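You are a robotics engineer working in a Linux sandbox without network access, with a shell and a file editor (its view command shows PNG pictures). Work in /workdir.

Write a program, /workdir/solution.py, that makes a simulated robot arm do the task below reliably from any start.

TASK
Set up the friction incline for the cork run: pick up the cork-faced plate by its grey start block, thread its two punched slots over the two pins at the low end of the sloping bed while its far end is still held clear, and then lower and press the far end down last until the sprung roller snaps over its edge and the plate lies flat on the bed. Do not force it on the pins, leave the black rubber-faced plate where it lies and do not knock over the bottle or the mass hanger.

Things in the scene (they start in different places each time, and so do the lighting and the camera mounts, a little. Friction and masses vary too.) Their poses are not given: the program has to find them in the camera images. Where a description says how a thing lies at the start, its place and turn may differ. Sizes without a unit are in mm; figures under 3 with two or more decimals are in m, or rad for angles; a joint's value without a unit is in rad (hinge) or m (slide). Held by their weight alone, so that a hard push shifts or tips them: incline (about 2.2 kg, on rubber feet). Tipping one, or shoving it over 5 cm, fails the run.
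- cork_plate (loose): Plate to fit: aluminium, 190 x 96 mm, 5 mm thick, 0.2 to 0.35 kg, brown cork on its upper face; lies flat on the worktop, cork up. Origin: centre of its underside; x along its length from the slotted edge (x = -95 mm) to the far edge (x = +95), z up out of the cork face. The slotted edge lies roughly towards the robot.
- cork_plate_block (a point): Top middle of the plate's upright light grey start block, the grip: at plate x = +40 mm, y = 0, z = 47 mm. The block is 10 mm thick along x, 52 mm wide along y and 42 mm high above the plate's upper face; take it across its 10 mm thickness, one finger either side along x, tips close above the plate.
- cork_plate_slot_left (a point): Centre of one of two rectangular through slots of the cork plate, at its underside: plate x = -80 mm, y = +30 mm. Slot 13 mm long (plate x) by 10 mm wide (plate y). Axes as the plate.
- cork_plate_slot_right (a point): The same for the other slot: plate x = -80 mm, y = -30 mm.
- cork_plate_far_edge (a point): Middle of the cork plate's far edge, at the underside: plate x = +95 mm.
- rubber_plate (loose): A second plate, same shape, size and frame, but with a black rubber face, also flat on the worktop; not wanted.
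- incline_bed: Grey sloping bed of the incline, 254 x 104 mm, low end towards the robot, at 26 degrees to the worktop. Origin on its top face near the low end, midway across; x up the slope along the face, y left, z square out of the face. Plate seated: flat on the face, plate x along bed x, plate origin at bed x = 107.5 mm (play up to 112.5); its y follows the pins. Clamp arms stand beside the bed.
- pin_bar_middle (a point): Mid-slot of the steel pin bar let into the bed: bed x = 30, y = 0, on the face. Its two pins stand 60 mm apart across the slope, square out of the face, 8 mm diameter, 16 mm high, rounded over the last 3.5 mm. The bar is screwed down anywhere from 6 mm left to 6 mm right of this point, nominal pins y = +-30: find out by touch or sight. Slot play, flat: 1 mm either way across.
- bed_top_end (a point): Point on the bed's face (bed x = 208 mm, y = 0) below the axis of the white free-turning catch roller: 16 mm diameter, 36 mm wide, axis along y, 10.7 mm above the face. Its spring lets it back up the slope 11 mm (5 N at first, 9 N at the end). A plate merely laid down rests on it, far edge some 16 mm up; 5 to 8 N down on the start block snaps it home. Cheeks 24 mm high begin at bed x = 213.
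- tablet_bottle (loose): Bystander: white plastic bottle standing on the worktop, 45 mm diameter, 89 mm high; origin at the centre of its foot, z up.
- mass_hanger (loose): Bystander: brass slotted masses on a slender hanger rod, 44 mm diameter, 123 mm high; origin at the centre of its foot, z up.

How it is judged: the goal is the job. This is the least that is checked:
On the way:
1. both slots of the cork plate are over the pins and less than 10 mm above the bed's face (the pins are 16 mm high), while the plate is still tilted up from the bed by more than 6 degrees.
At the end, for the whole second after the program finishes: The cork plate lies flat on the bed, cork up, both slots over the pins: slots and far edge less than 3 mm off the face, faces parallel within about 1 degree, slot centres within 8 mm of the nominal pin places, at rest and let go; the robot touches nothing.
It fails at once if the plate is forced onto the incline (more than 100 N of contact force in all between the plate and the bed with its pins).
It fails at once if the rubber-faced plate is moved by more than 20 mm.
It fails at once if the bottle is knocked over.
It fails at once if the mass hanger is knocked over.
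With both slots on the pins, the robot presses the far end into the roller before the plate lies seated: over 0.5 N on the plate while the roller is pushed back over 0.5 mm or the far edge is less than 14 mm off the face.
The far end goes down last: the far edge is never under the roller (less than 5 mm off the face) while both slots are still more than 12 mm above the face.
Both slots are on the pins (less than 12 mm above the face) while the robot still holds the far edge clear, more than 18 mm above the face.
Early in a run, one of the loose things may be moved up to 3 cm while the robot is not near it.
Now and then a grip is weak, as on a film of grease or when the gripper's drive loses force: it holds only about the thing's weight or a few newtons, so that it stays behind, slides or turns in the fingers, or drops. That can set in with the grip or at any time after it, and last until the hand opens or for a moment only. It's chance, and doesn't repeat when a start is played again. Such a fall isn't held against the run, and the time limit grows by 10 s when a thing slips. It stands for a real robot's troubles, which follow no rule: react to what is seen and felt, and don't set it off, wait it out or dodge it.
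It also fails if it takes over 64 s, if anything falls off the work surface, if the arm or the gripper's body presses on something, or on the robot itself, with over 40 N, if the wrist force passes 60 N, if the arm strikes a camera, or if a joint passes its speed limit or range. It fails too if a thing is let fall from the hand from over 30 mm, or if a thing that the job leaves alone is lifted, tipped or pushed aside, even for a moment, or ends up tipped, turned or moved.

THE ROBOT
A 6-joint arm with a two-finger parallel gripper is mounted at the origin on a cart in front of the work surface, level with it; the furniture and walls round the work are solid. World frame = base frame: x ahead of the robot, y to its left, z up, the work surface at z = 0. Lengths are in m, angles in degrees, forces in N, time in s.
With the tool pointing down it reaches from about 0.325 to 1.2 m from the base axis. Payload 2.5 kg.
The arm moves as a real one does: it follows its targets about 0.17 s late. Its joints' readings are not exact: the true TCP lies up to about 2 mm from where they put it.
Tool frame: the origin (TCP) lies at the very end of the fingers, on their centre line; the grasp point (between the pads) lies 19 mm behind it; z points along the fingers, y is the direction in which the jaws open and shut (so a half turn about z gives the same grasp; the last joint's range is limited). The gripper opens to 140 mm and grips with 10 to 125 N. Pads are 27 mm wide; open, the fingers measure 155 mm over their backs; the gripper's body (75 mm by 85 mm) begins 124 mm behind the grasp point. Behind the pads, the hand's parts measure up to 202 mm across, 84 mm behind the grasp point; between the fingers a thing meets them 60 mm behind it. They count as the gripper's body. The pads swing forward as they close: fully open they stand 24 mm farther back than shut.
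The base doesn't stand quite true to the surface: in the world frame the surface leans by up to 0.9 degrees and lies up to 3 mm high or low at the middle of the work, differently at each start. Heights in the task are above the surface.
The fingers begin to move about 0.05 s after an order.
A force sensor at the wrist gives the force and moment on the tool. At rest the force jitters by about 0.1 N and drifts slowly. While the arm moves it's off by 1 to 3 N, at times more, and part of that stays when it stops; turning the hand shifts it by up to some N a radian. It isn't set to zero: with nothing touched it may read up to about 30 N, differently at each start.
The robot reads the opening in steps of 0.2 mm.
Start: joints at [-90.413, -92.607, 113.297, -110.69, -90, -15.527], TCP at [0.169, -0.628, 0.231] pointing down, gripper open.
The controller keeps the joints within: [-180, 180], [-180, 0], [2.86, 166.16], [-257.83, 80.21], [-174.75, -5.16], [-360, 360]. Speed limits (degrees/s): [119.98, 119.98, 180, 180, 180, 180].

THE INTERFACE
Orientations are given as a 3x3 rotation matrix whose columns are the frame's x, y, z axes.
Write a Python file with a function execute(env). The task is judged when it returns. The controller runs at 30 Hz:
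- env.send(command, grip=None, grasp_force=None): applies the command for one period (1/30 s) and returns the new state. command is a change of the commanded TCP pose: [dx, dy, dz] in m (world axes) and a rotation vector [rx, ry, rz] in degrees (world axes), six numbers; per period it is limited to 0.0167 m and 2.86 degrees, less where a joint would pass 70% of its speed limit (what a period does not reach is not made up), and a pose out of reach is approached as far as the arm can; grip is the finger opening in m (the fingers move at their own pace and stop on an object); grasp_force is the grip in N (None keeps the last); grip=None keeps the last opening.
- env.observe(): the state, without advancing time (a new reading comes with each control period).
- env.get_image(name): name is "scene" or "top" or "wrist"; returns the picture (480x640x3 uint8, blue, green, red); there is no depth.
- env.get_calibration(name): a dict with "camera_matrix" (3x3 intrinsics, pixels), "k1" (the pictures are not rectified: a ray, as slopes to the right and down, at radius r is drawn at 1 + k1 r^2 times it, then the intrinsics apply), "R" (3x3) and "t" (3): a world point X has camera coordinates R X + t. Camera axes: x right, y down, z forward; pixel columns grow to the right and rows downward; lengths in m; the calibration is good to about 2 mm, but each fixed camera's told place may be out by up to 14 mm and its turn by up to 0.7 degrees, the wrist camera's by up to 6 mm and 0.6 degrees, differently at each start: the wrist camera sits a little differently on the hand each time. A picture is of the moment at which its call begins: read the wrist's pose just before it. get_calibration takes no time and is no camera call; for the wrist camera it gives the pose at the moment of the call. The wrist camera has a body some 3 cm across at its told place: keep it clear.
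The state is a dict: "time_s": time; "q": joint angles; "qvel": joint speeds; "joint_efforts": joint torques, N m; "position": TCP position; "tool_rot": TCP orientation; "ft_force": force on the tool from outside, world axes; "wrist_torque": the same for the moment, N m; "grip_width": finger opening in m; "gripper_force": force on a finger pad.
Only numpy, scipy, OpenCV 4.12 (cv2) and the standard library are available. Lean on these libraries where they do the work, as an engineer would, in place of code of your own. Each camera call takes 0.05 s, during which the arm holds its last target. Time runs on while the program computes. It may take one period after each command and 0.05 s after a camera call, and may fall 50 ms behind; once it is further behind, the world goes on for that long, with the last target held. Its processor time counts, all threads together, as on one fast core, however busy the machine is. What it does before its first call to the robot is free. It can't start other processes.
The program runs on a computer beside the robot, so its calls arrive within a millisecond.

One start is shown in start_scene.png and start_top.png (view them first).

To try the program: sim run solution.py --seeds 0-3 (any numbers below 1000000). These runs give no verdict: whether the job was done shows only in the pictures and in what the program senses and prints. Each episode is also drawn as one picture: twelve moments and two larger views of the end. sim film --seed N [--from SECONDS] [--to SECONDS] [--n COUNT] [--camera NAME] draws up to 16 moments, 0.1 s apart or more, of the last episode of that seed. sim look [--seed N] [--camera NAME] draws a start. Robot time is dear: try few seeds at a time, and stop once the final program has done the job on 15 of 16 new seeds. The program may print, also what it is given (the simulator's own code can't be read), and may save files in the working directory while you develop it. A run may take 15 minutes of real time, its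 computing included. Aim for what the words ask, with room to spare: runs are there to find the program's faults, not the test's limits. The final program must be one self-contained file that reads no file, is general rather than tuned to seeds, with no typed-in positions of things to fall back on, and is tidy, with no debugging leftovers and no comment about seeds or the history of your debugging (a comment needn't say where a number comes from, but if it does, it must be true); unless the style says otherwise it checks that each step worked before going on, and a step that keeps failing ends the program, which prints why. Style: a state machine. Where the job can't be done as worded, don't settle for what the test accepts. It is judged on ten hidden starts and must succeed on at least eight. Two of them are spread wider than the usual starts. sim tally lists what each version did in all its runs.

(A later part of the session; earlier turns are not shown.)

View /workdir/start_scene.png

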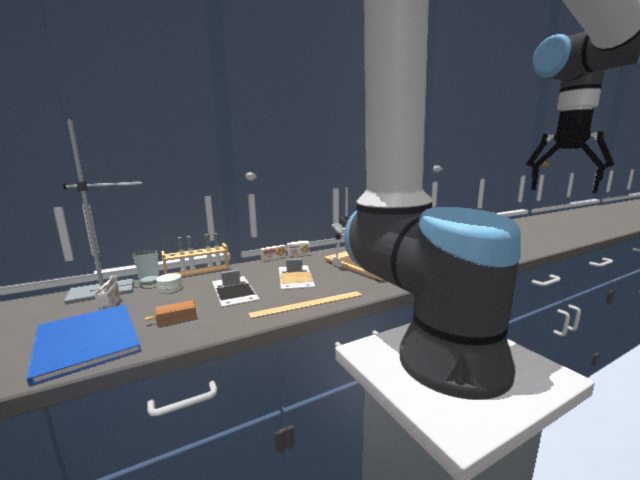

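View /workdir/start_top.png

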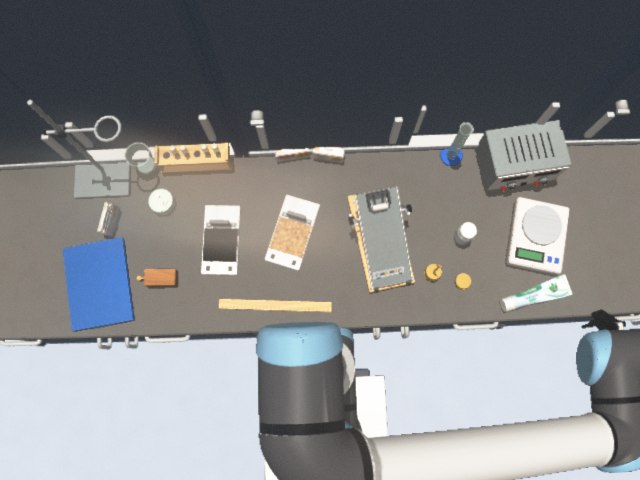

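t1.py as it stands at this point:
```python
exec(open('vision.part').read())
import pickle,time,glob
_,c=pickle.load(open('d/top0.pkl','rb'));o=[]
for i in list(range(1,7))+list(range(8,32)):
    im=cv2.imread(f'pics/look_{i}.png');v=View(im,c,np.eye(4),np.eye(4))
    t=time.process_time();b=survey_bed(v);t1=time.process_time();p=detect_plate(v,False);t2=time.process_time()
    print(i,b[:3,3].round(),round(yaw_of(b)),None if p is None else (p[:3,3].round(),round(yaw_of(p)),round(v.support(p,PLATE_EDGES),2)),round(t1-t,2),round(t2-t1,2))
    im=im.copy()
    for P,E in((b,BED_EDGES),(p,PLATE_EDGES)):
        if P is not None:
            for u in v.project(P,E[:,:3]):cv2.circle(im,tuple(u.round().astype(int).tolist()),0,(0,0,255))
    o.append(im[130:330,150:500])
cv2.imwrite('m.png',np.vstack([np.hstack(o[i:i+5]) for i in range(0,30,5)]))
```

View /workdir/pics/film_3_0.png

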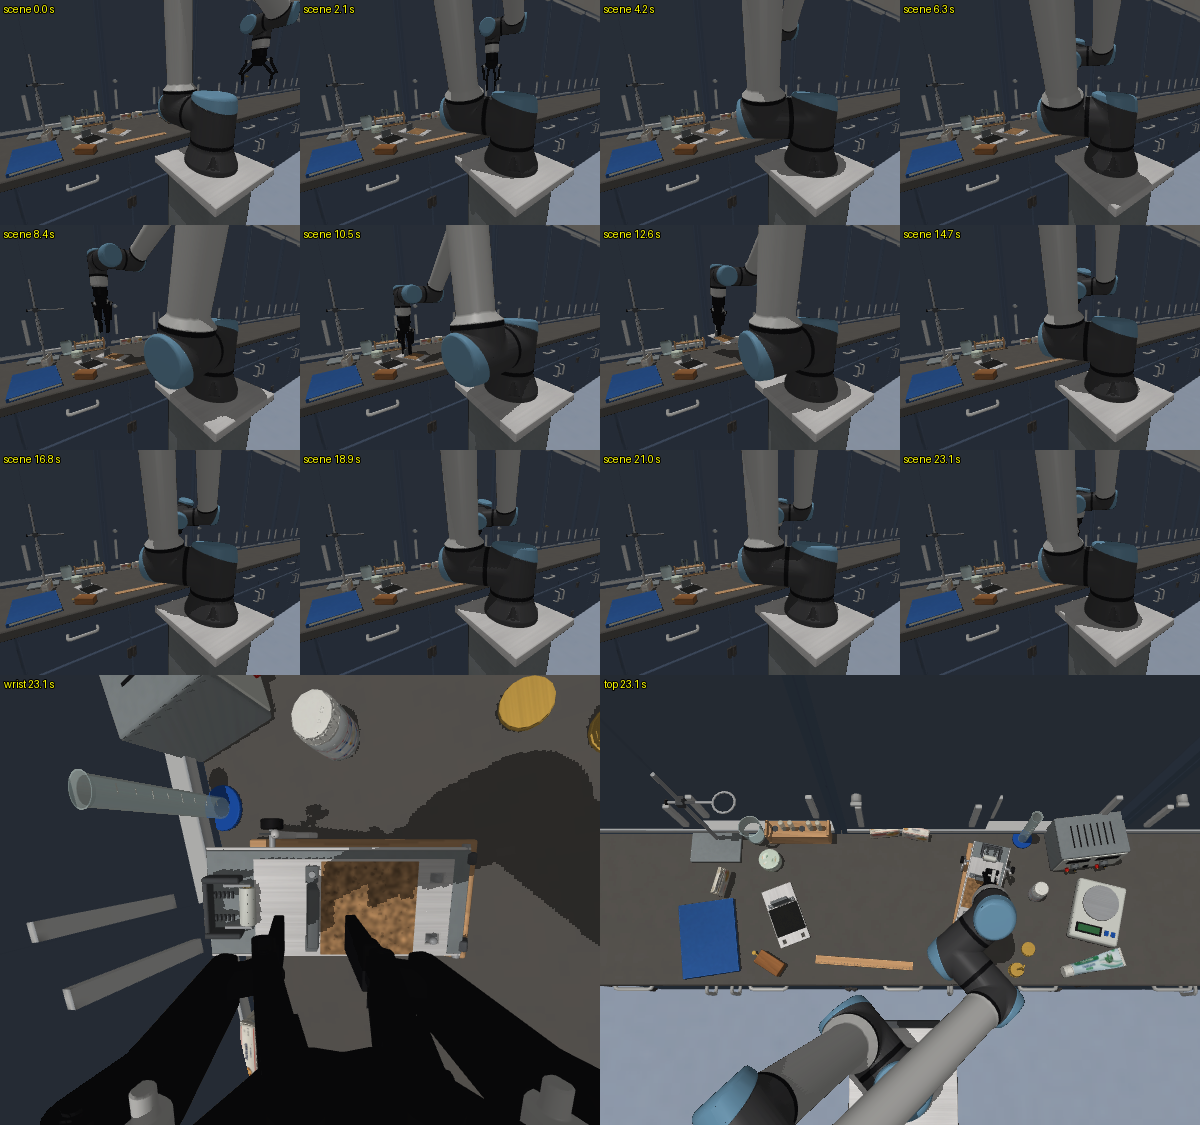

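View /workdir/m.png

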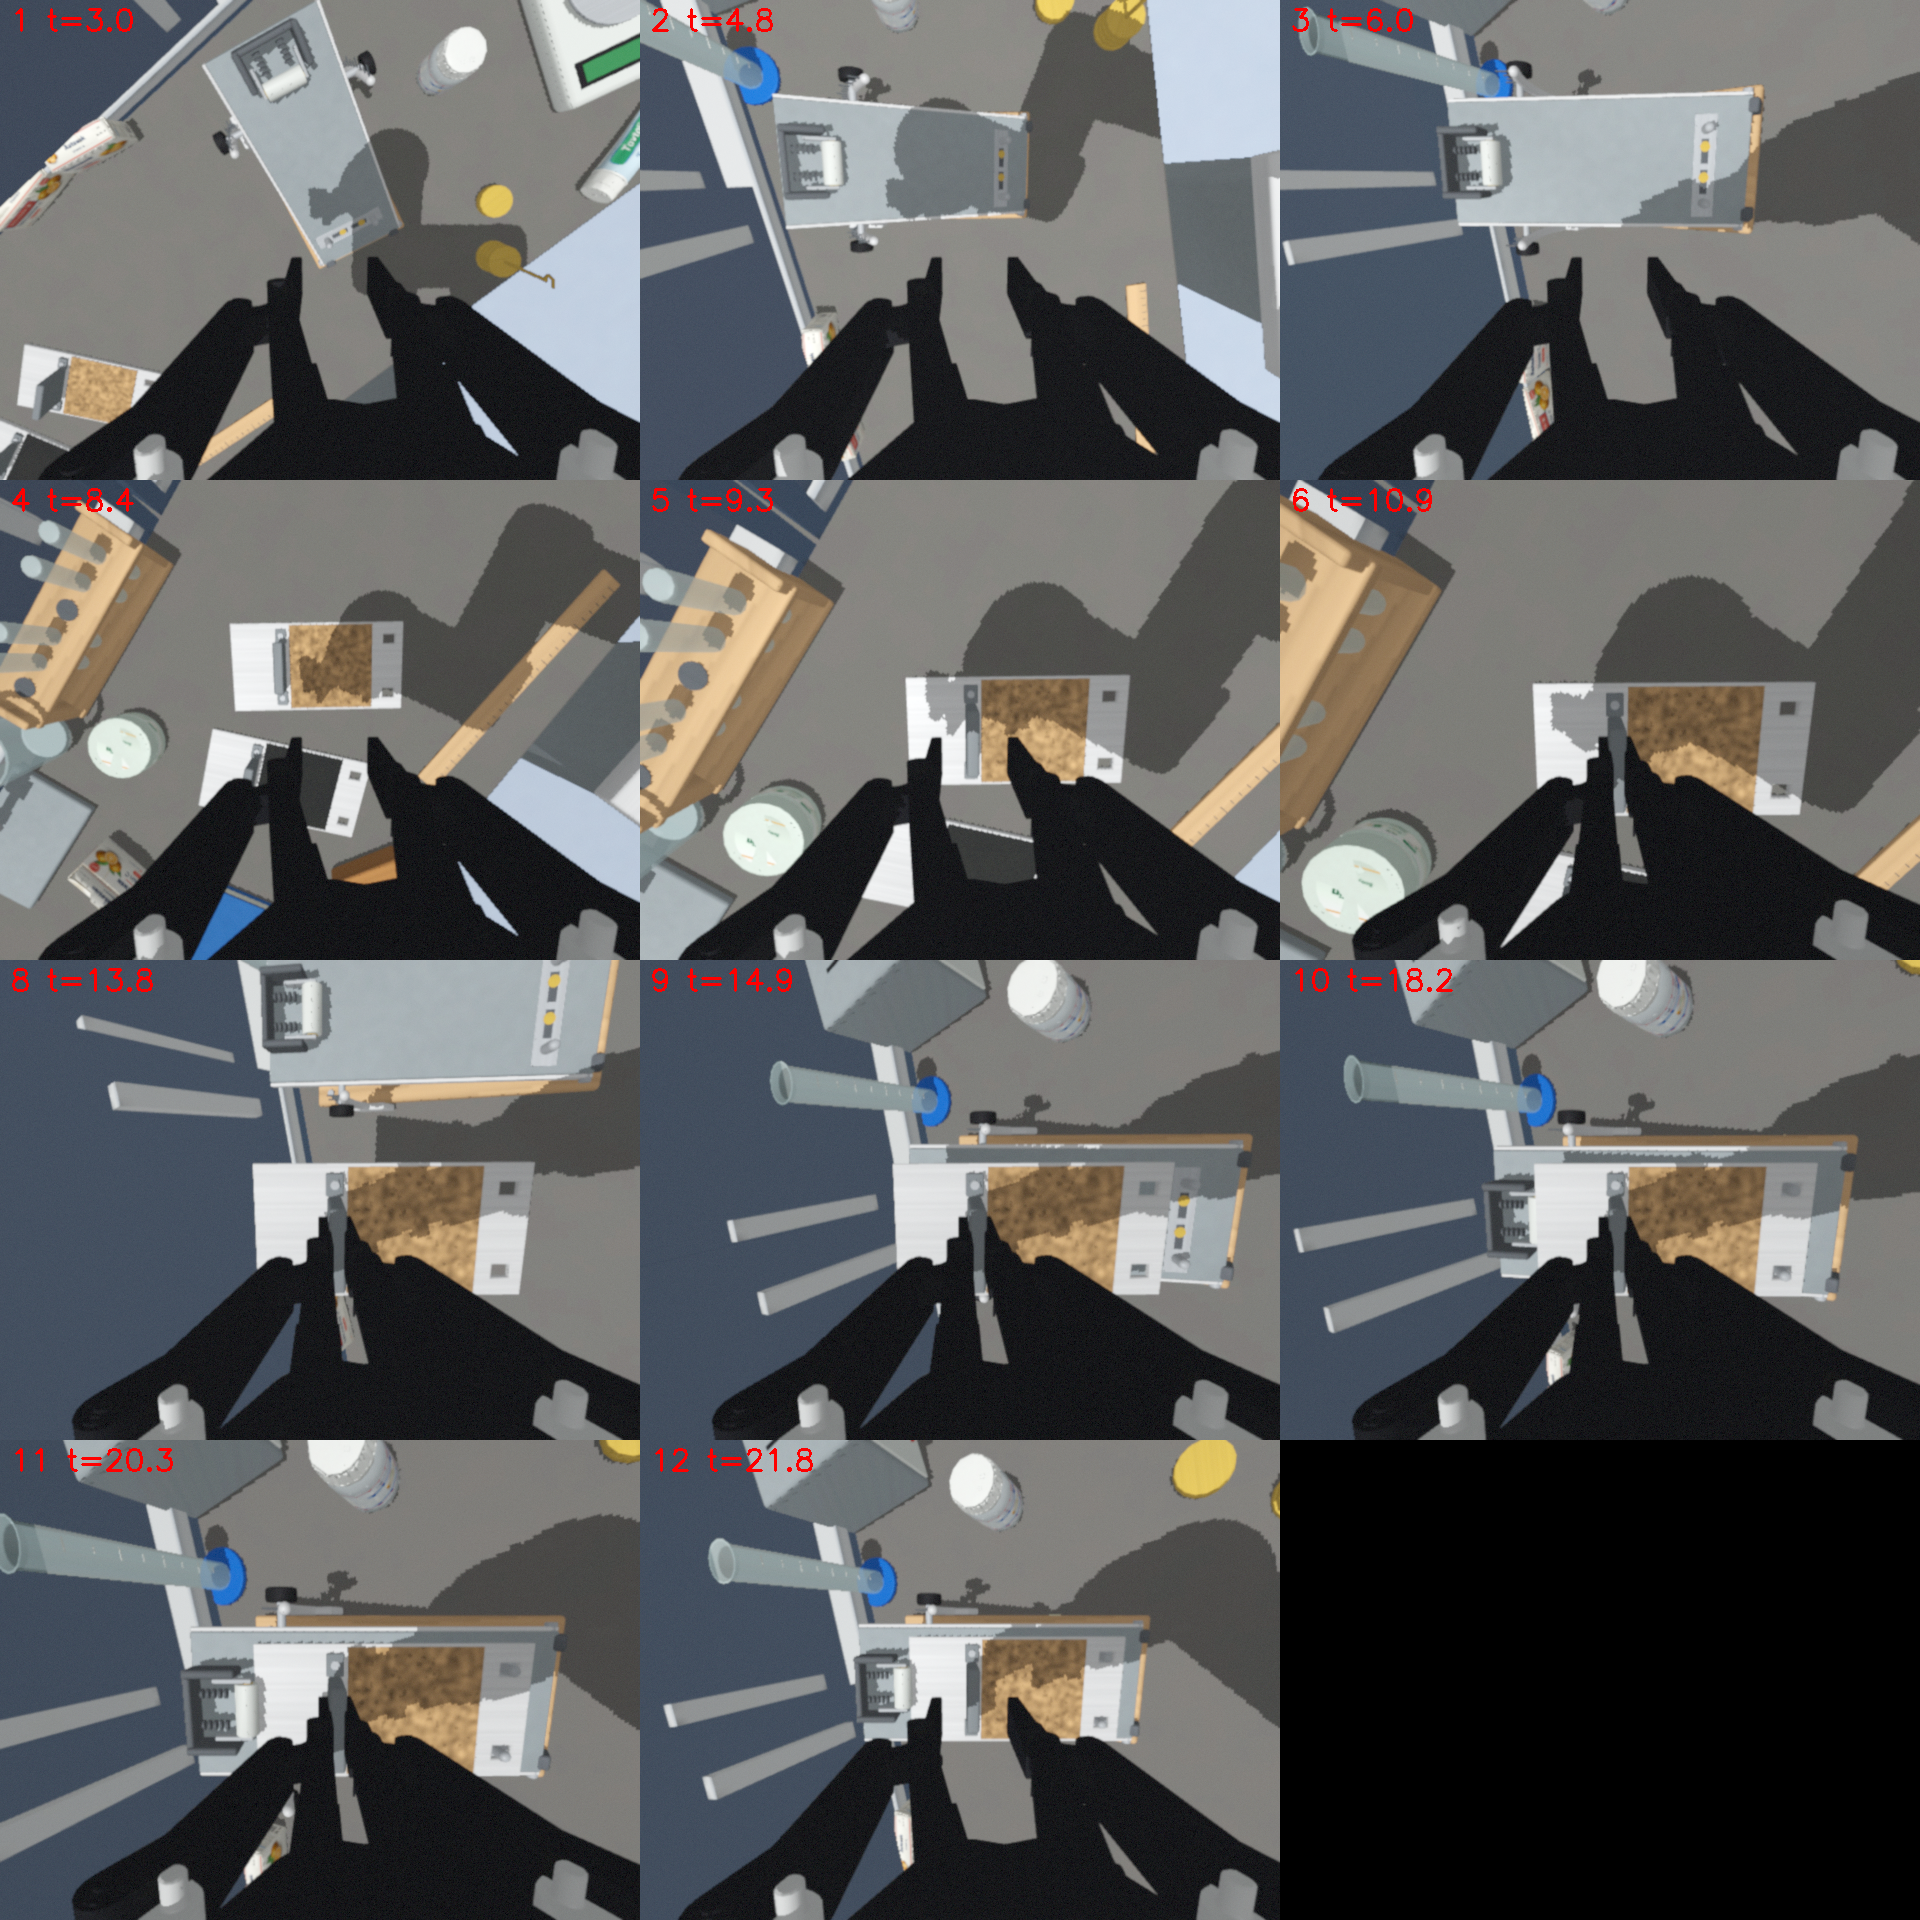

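```bash
cd /workdir; cat > t2.py <<'E'
exec(open('vision.part').read()+open('control.part').read())
import pickle
np.set_printoptions(suppress=True,precision=1)
shots,log=pickle.load(open('d/run_af4a.pkl','rb'))
mount=twist([-3.37,-1.93,1.95,.32,.38,.74]);bed=rigid(Rotation.from_euler('ZYX',[-12.71,-26.17,.55],degrees=True).as_matrix(),[460.5,-214.6,35.7])
V=[View(s[1],s[2],np.eye(4),mount) for s in shots]
for obs in({1:(372,79),2:(220,88),3:(233,71),9:(343,169)},{1:(236,152),2:(234,241),3:(241,245)}):
    r=least_squares(lambda x:np.concatenate([V[i].project(bed,x)-u for i,u in obs.items()]),[180,0,30.]);print(r.x,r.fun)
def fk(q):
    T=yawed(180)
    for t,d,a,al in zip(q,[180.7,0,0,174.15,119.85,116.55+243],[0,-612.7,-571.55,0,0,0],[90,0,0,90,-90,0]):
        T=T@yawed(t)@shift(a,0,d)@twist([0,0,0,al,0,0])
    return T
s=shots[9][3];off=inv(fk(s['q']))@rigid(s['tool_rot'],s['position']*1e3);print(off)
def ik(T):
    r=least_squares(lambda q:np.r_[(fk(q)@off-T)[:3,3],turn_between(fk(q)@off,T)*3],s['q']);return r.x,round(r.cost,2)
for x,y,a in[(460,-214,-13),(400,-70,-15),(360,-70,15),(360,-200,-15),(330,-246,-14),(330,-100,0)]:
    b=shift(x,y,34)@yawed(a)@pitched(26);print(x,y,a)
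    ob=lambda x,z,t:b@shift(x,0,z)@pitched(t)@shift(*-SLOT_MIDDLE)
    for n,T in dict(v3=looking_at(b@shift(110,10)@pitched(5),70),v3b=looking_at(b@shift(130,10),75),stage=ob(72,30,10)@shift(0,160,20)@GRASP,hover=ob(72,30,10)@GRASP,thr=ob(30,24,10)@GRASP,low=ob(30,4,10)@GRASP).items():print('  ',n,*ik(T))
E
python3 t2.py
```

```text
[181.6 -65.7  23.8] [-4.7 -0.4  1.9 -7.8 -0.4  2.7  1.2  1.3]
[180.5  66.1  27.8] [-1.3  1.3 -0.5 -1.   0.  -0.7]
[[ 0.   1.   0.  -0.3]
 [-1.   0.   0.   0.1]
 [-0.  -0.   1.  -0.2]
 [ 0.   0.   0.   1. ]]
460 -214 -13
   v3 [ -45.3 -111.2  149.8 -155.5  -74.    61.6] 0.0
   v3b [ -41.4 -108.2  143.3 -148.3  -78.    64.1] 0.0
   stage [ -29.9 -104.6  144.4 -164.7  -80.1   76.1] 0.0
   hover [ -50.  -101.6  143.5 -162.   -69.3   58.6] 0.0
   thr [ -53.2 -103.8  147.9 -163.1  -67.7   55.6] 0.0
   low [ -52.4 -100.3  148.2 -167.3  -68.1   56.4] 0.0
400 -70 -15
   v3 [ -28.6 -124.   155.5 -151.8  -83.    78.3] 0.0
   v3b [ -26.4 -119.5  149.3 -145.4  -85.    79.7] 0.0
   stage [ -11.3 -110.1  148.  -163.8  -92.2   93. ] 0.0
   hover [ -39.8 -116.3  152.3 -159.5  -75.7   69.5] 0.0
   thr [ -43.2 -120.9  156.8 -158.6  -73.9   66.6] 0.0
   low [ -42.2 -116.1  157.5 -164.3  -74.4   67.4] 0.0
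360 -70 15
   v3 [ -58.5 -153.4  155.9 -102.2  -60.4   19.1] 0.0
   v3b [ -43.8 -139.8  152.4 -116.8  -68.    34. ] 0.0
   stage [ -29.2 -141.6  155.9 -131.8  -65.8   51.8] 0.0
   hover [ -51.  -128.7  152.8 -130.6  -57.5   28.9] 0.0
   thr [ -59.  -135.4  155.7 -121.7  -55.6   19.5] 0.0
   low [ -56.8 -131.4  157.2 -128.6  -56.    22.1] 0.0
360 -200 -15
   v3 [ -59.  -133.   156.3 -136.7  -69.1   50.4] 0.0
   v3b [ -51.6 -125.   150.4 -136.7  -74.8   56.2] 0.0
   stage [ -36.7 -120.4  152.1 -155.7  -77.4   72.2] 0.0
   hover [ -61.9 -117.4  151.2 -150.2  -64.6   49.2] 0.0
   thr [ -67.4 -122.4  155.3 -146.8  -62.3   43.6] 0.0
   low [ -65.9 -117.9  156.2 -152.9  -62.9   45.2] 0.0
330 -246 -14
   v3 [ -72.2 -137.   155.9 -126.4  -64.1   35.9] 0.0
   v3b [ -62.7 -127.9  150.5 -130.4  -70.8   44.4] 0.0
   stage [ -49.2 -127.1  153.6 -147.2  -70.2   60.3] 0.0
   hover [ -70.7 -118.3  150.5 -143.9  -60.6   39. ] 0.0
   thr [ -76.8 -123.1  154.3 -139.5  -58.5   32.4] 0.0
   low [ -75.2 -118.9  155.3 -145.6  -59.    34.2] 0.0
330 -100 0
   v3 [ -63.3 -158.9  157.1 -103.4  -62.6   30.4] 0.0
   v3b [ -48.2 -142.4  153.5 -119.2  -70.9   44.9] 0.0
   stage [ -29.  -137.6  156.2 -141.   -73.4   65.8] 0.0
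   hover [ -59.1 -134.   154.9 -131.3  -59.7   36.5] 0.0
   thr [ -68.2 -143.4  157.7 -119.4  -56.9   26.3] 0.0
   low [ -65.7 -138.9  159.4 -127.2  -57.6   29.2] 0.0
```

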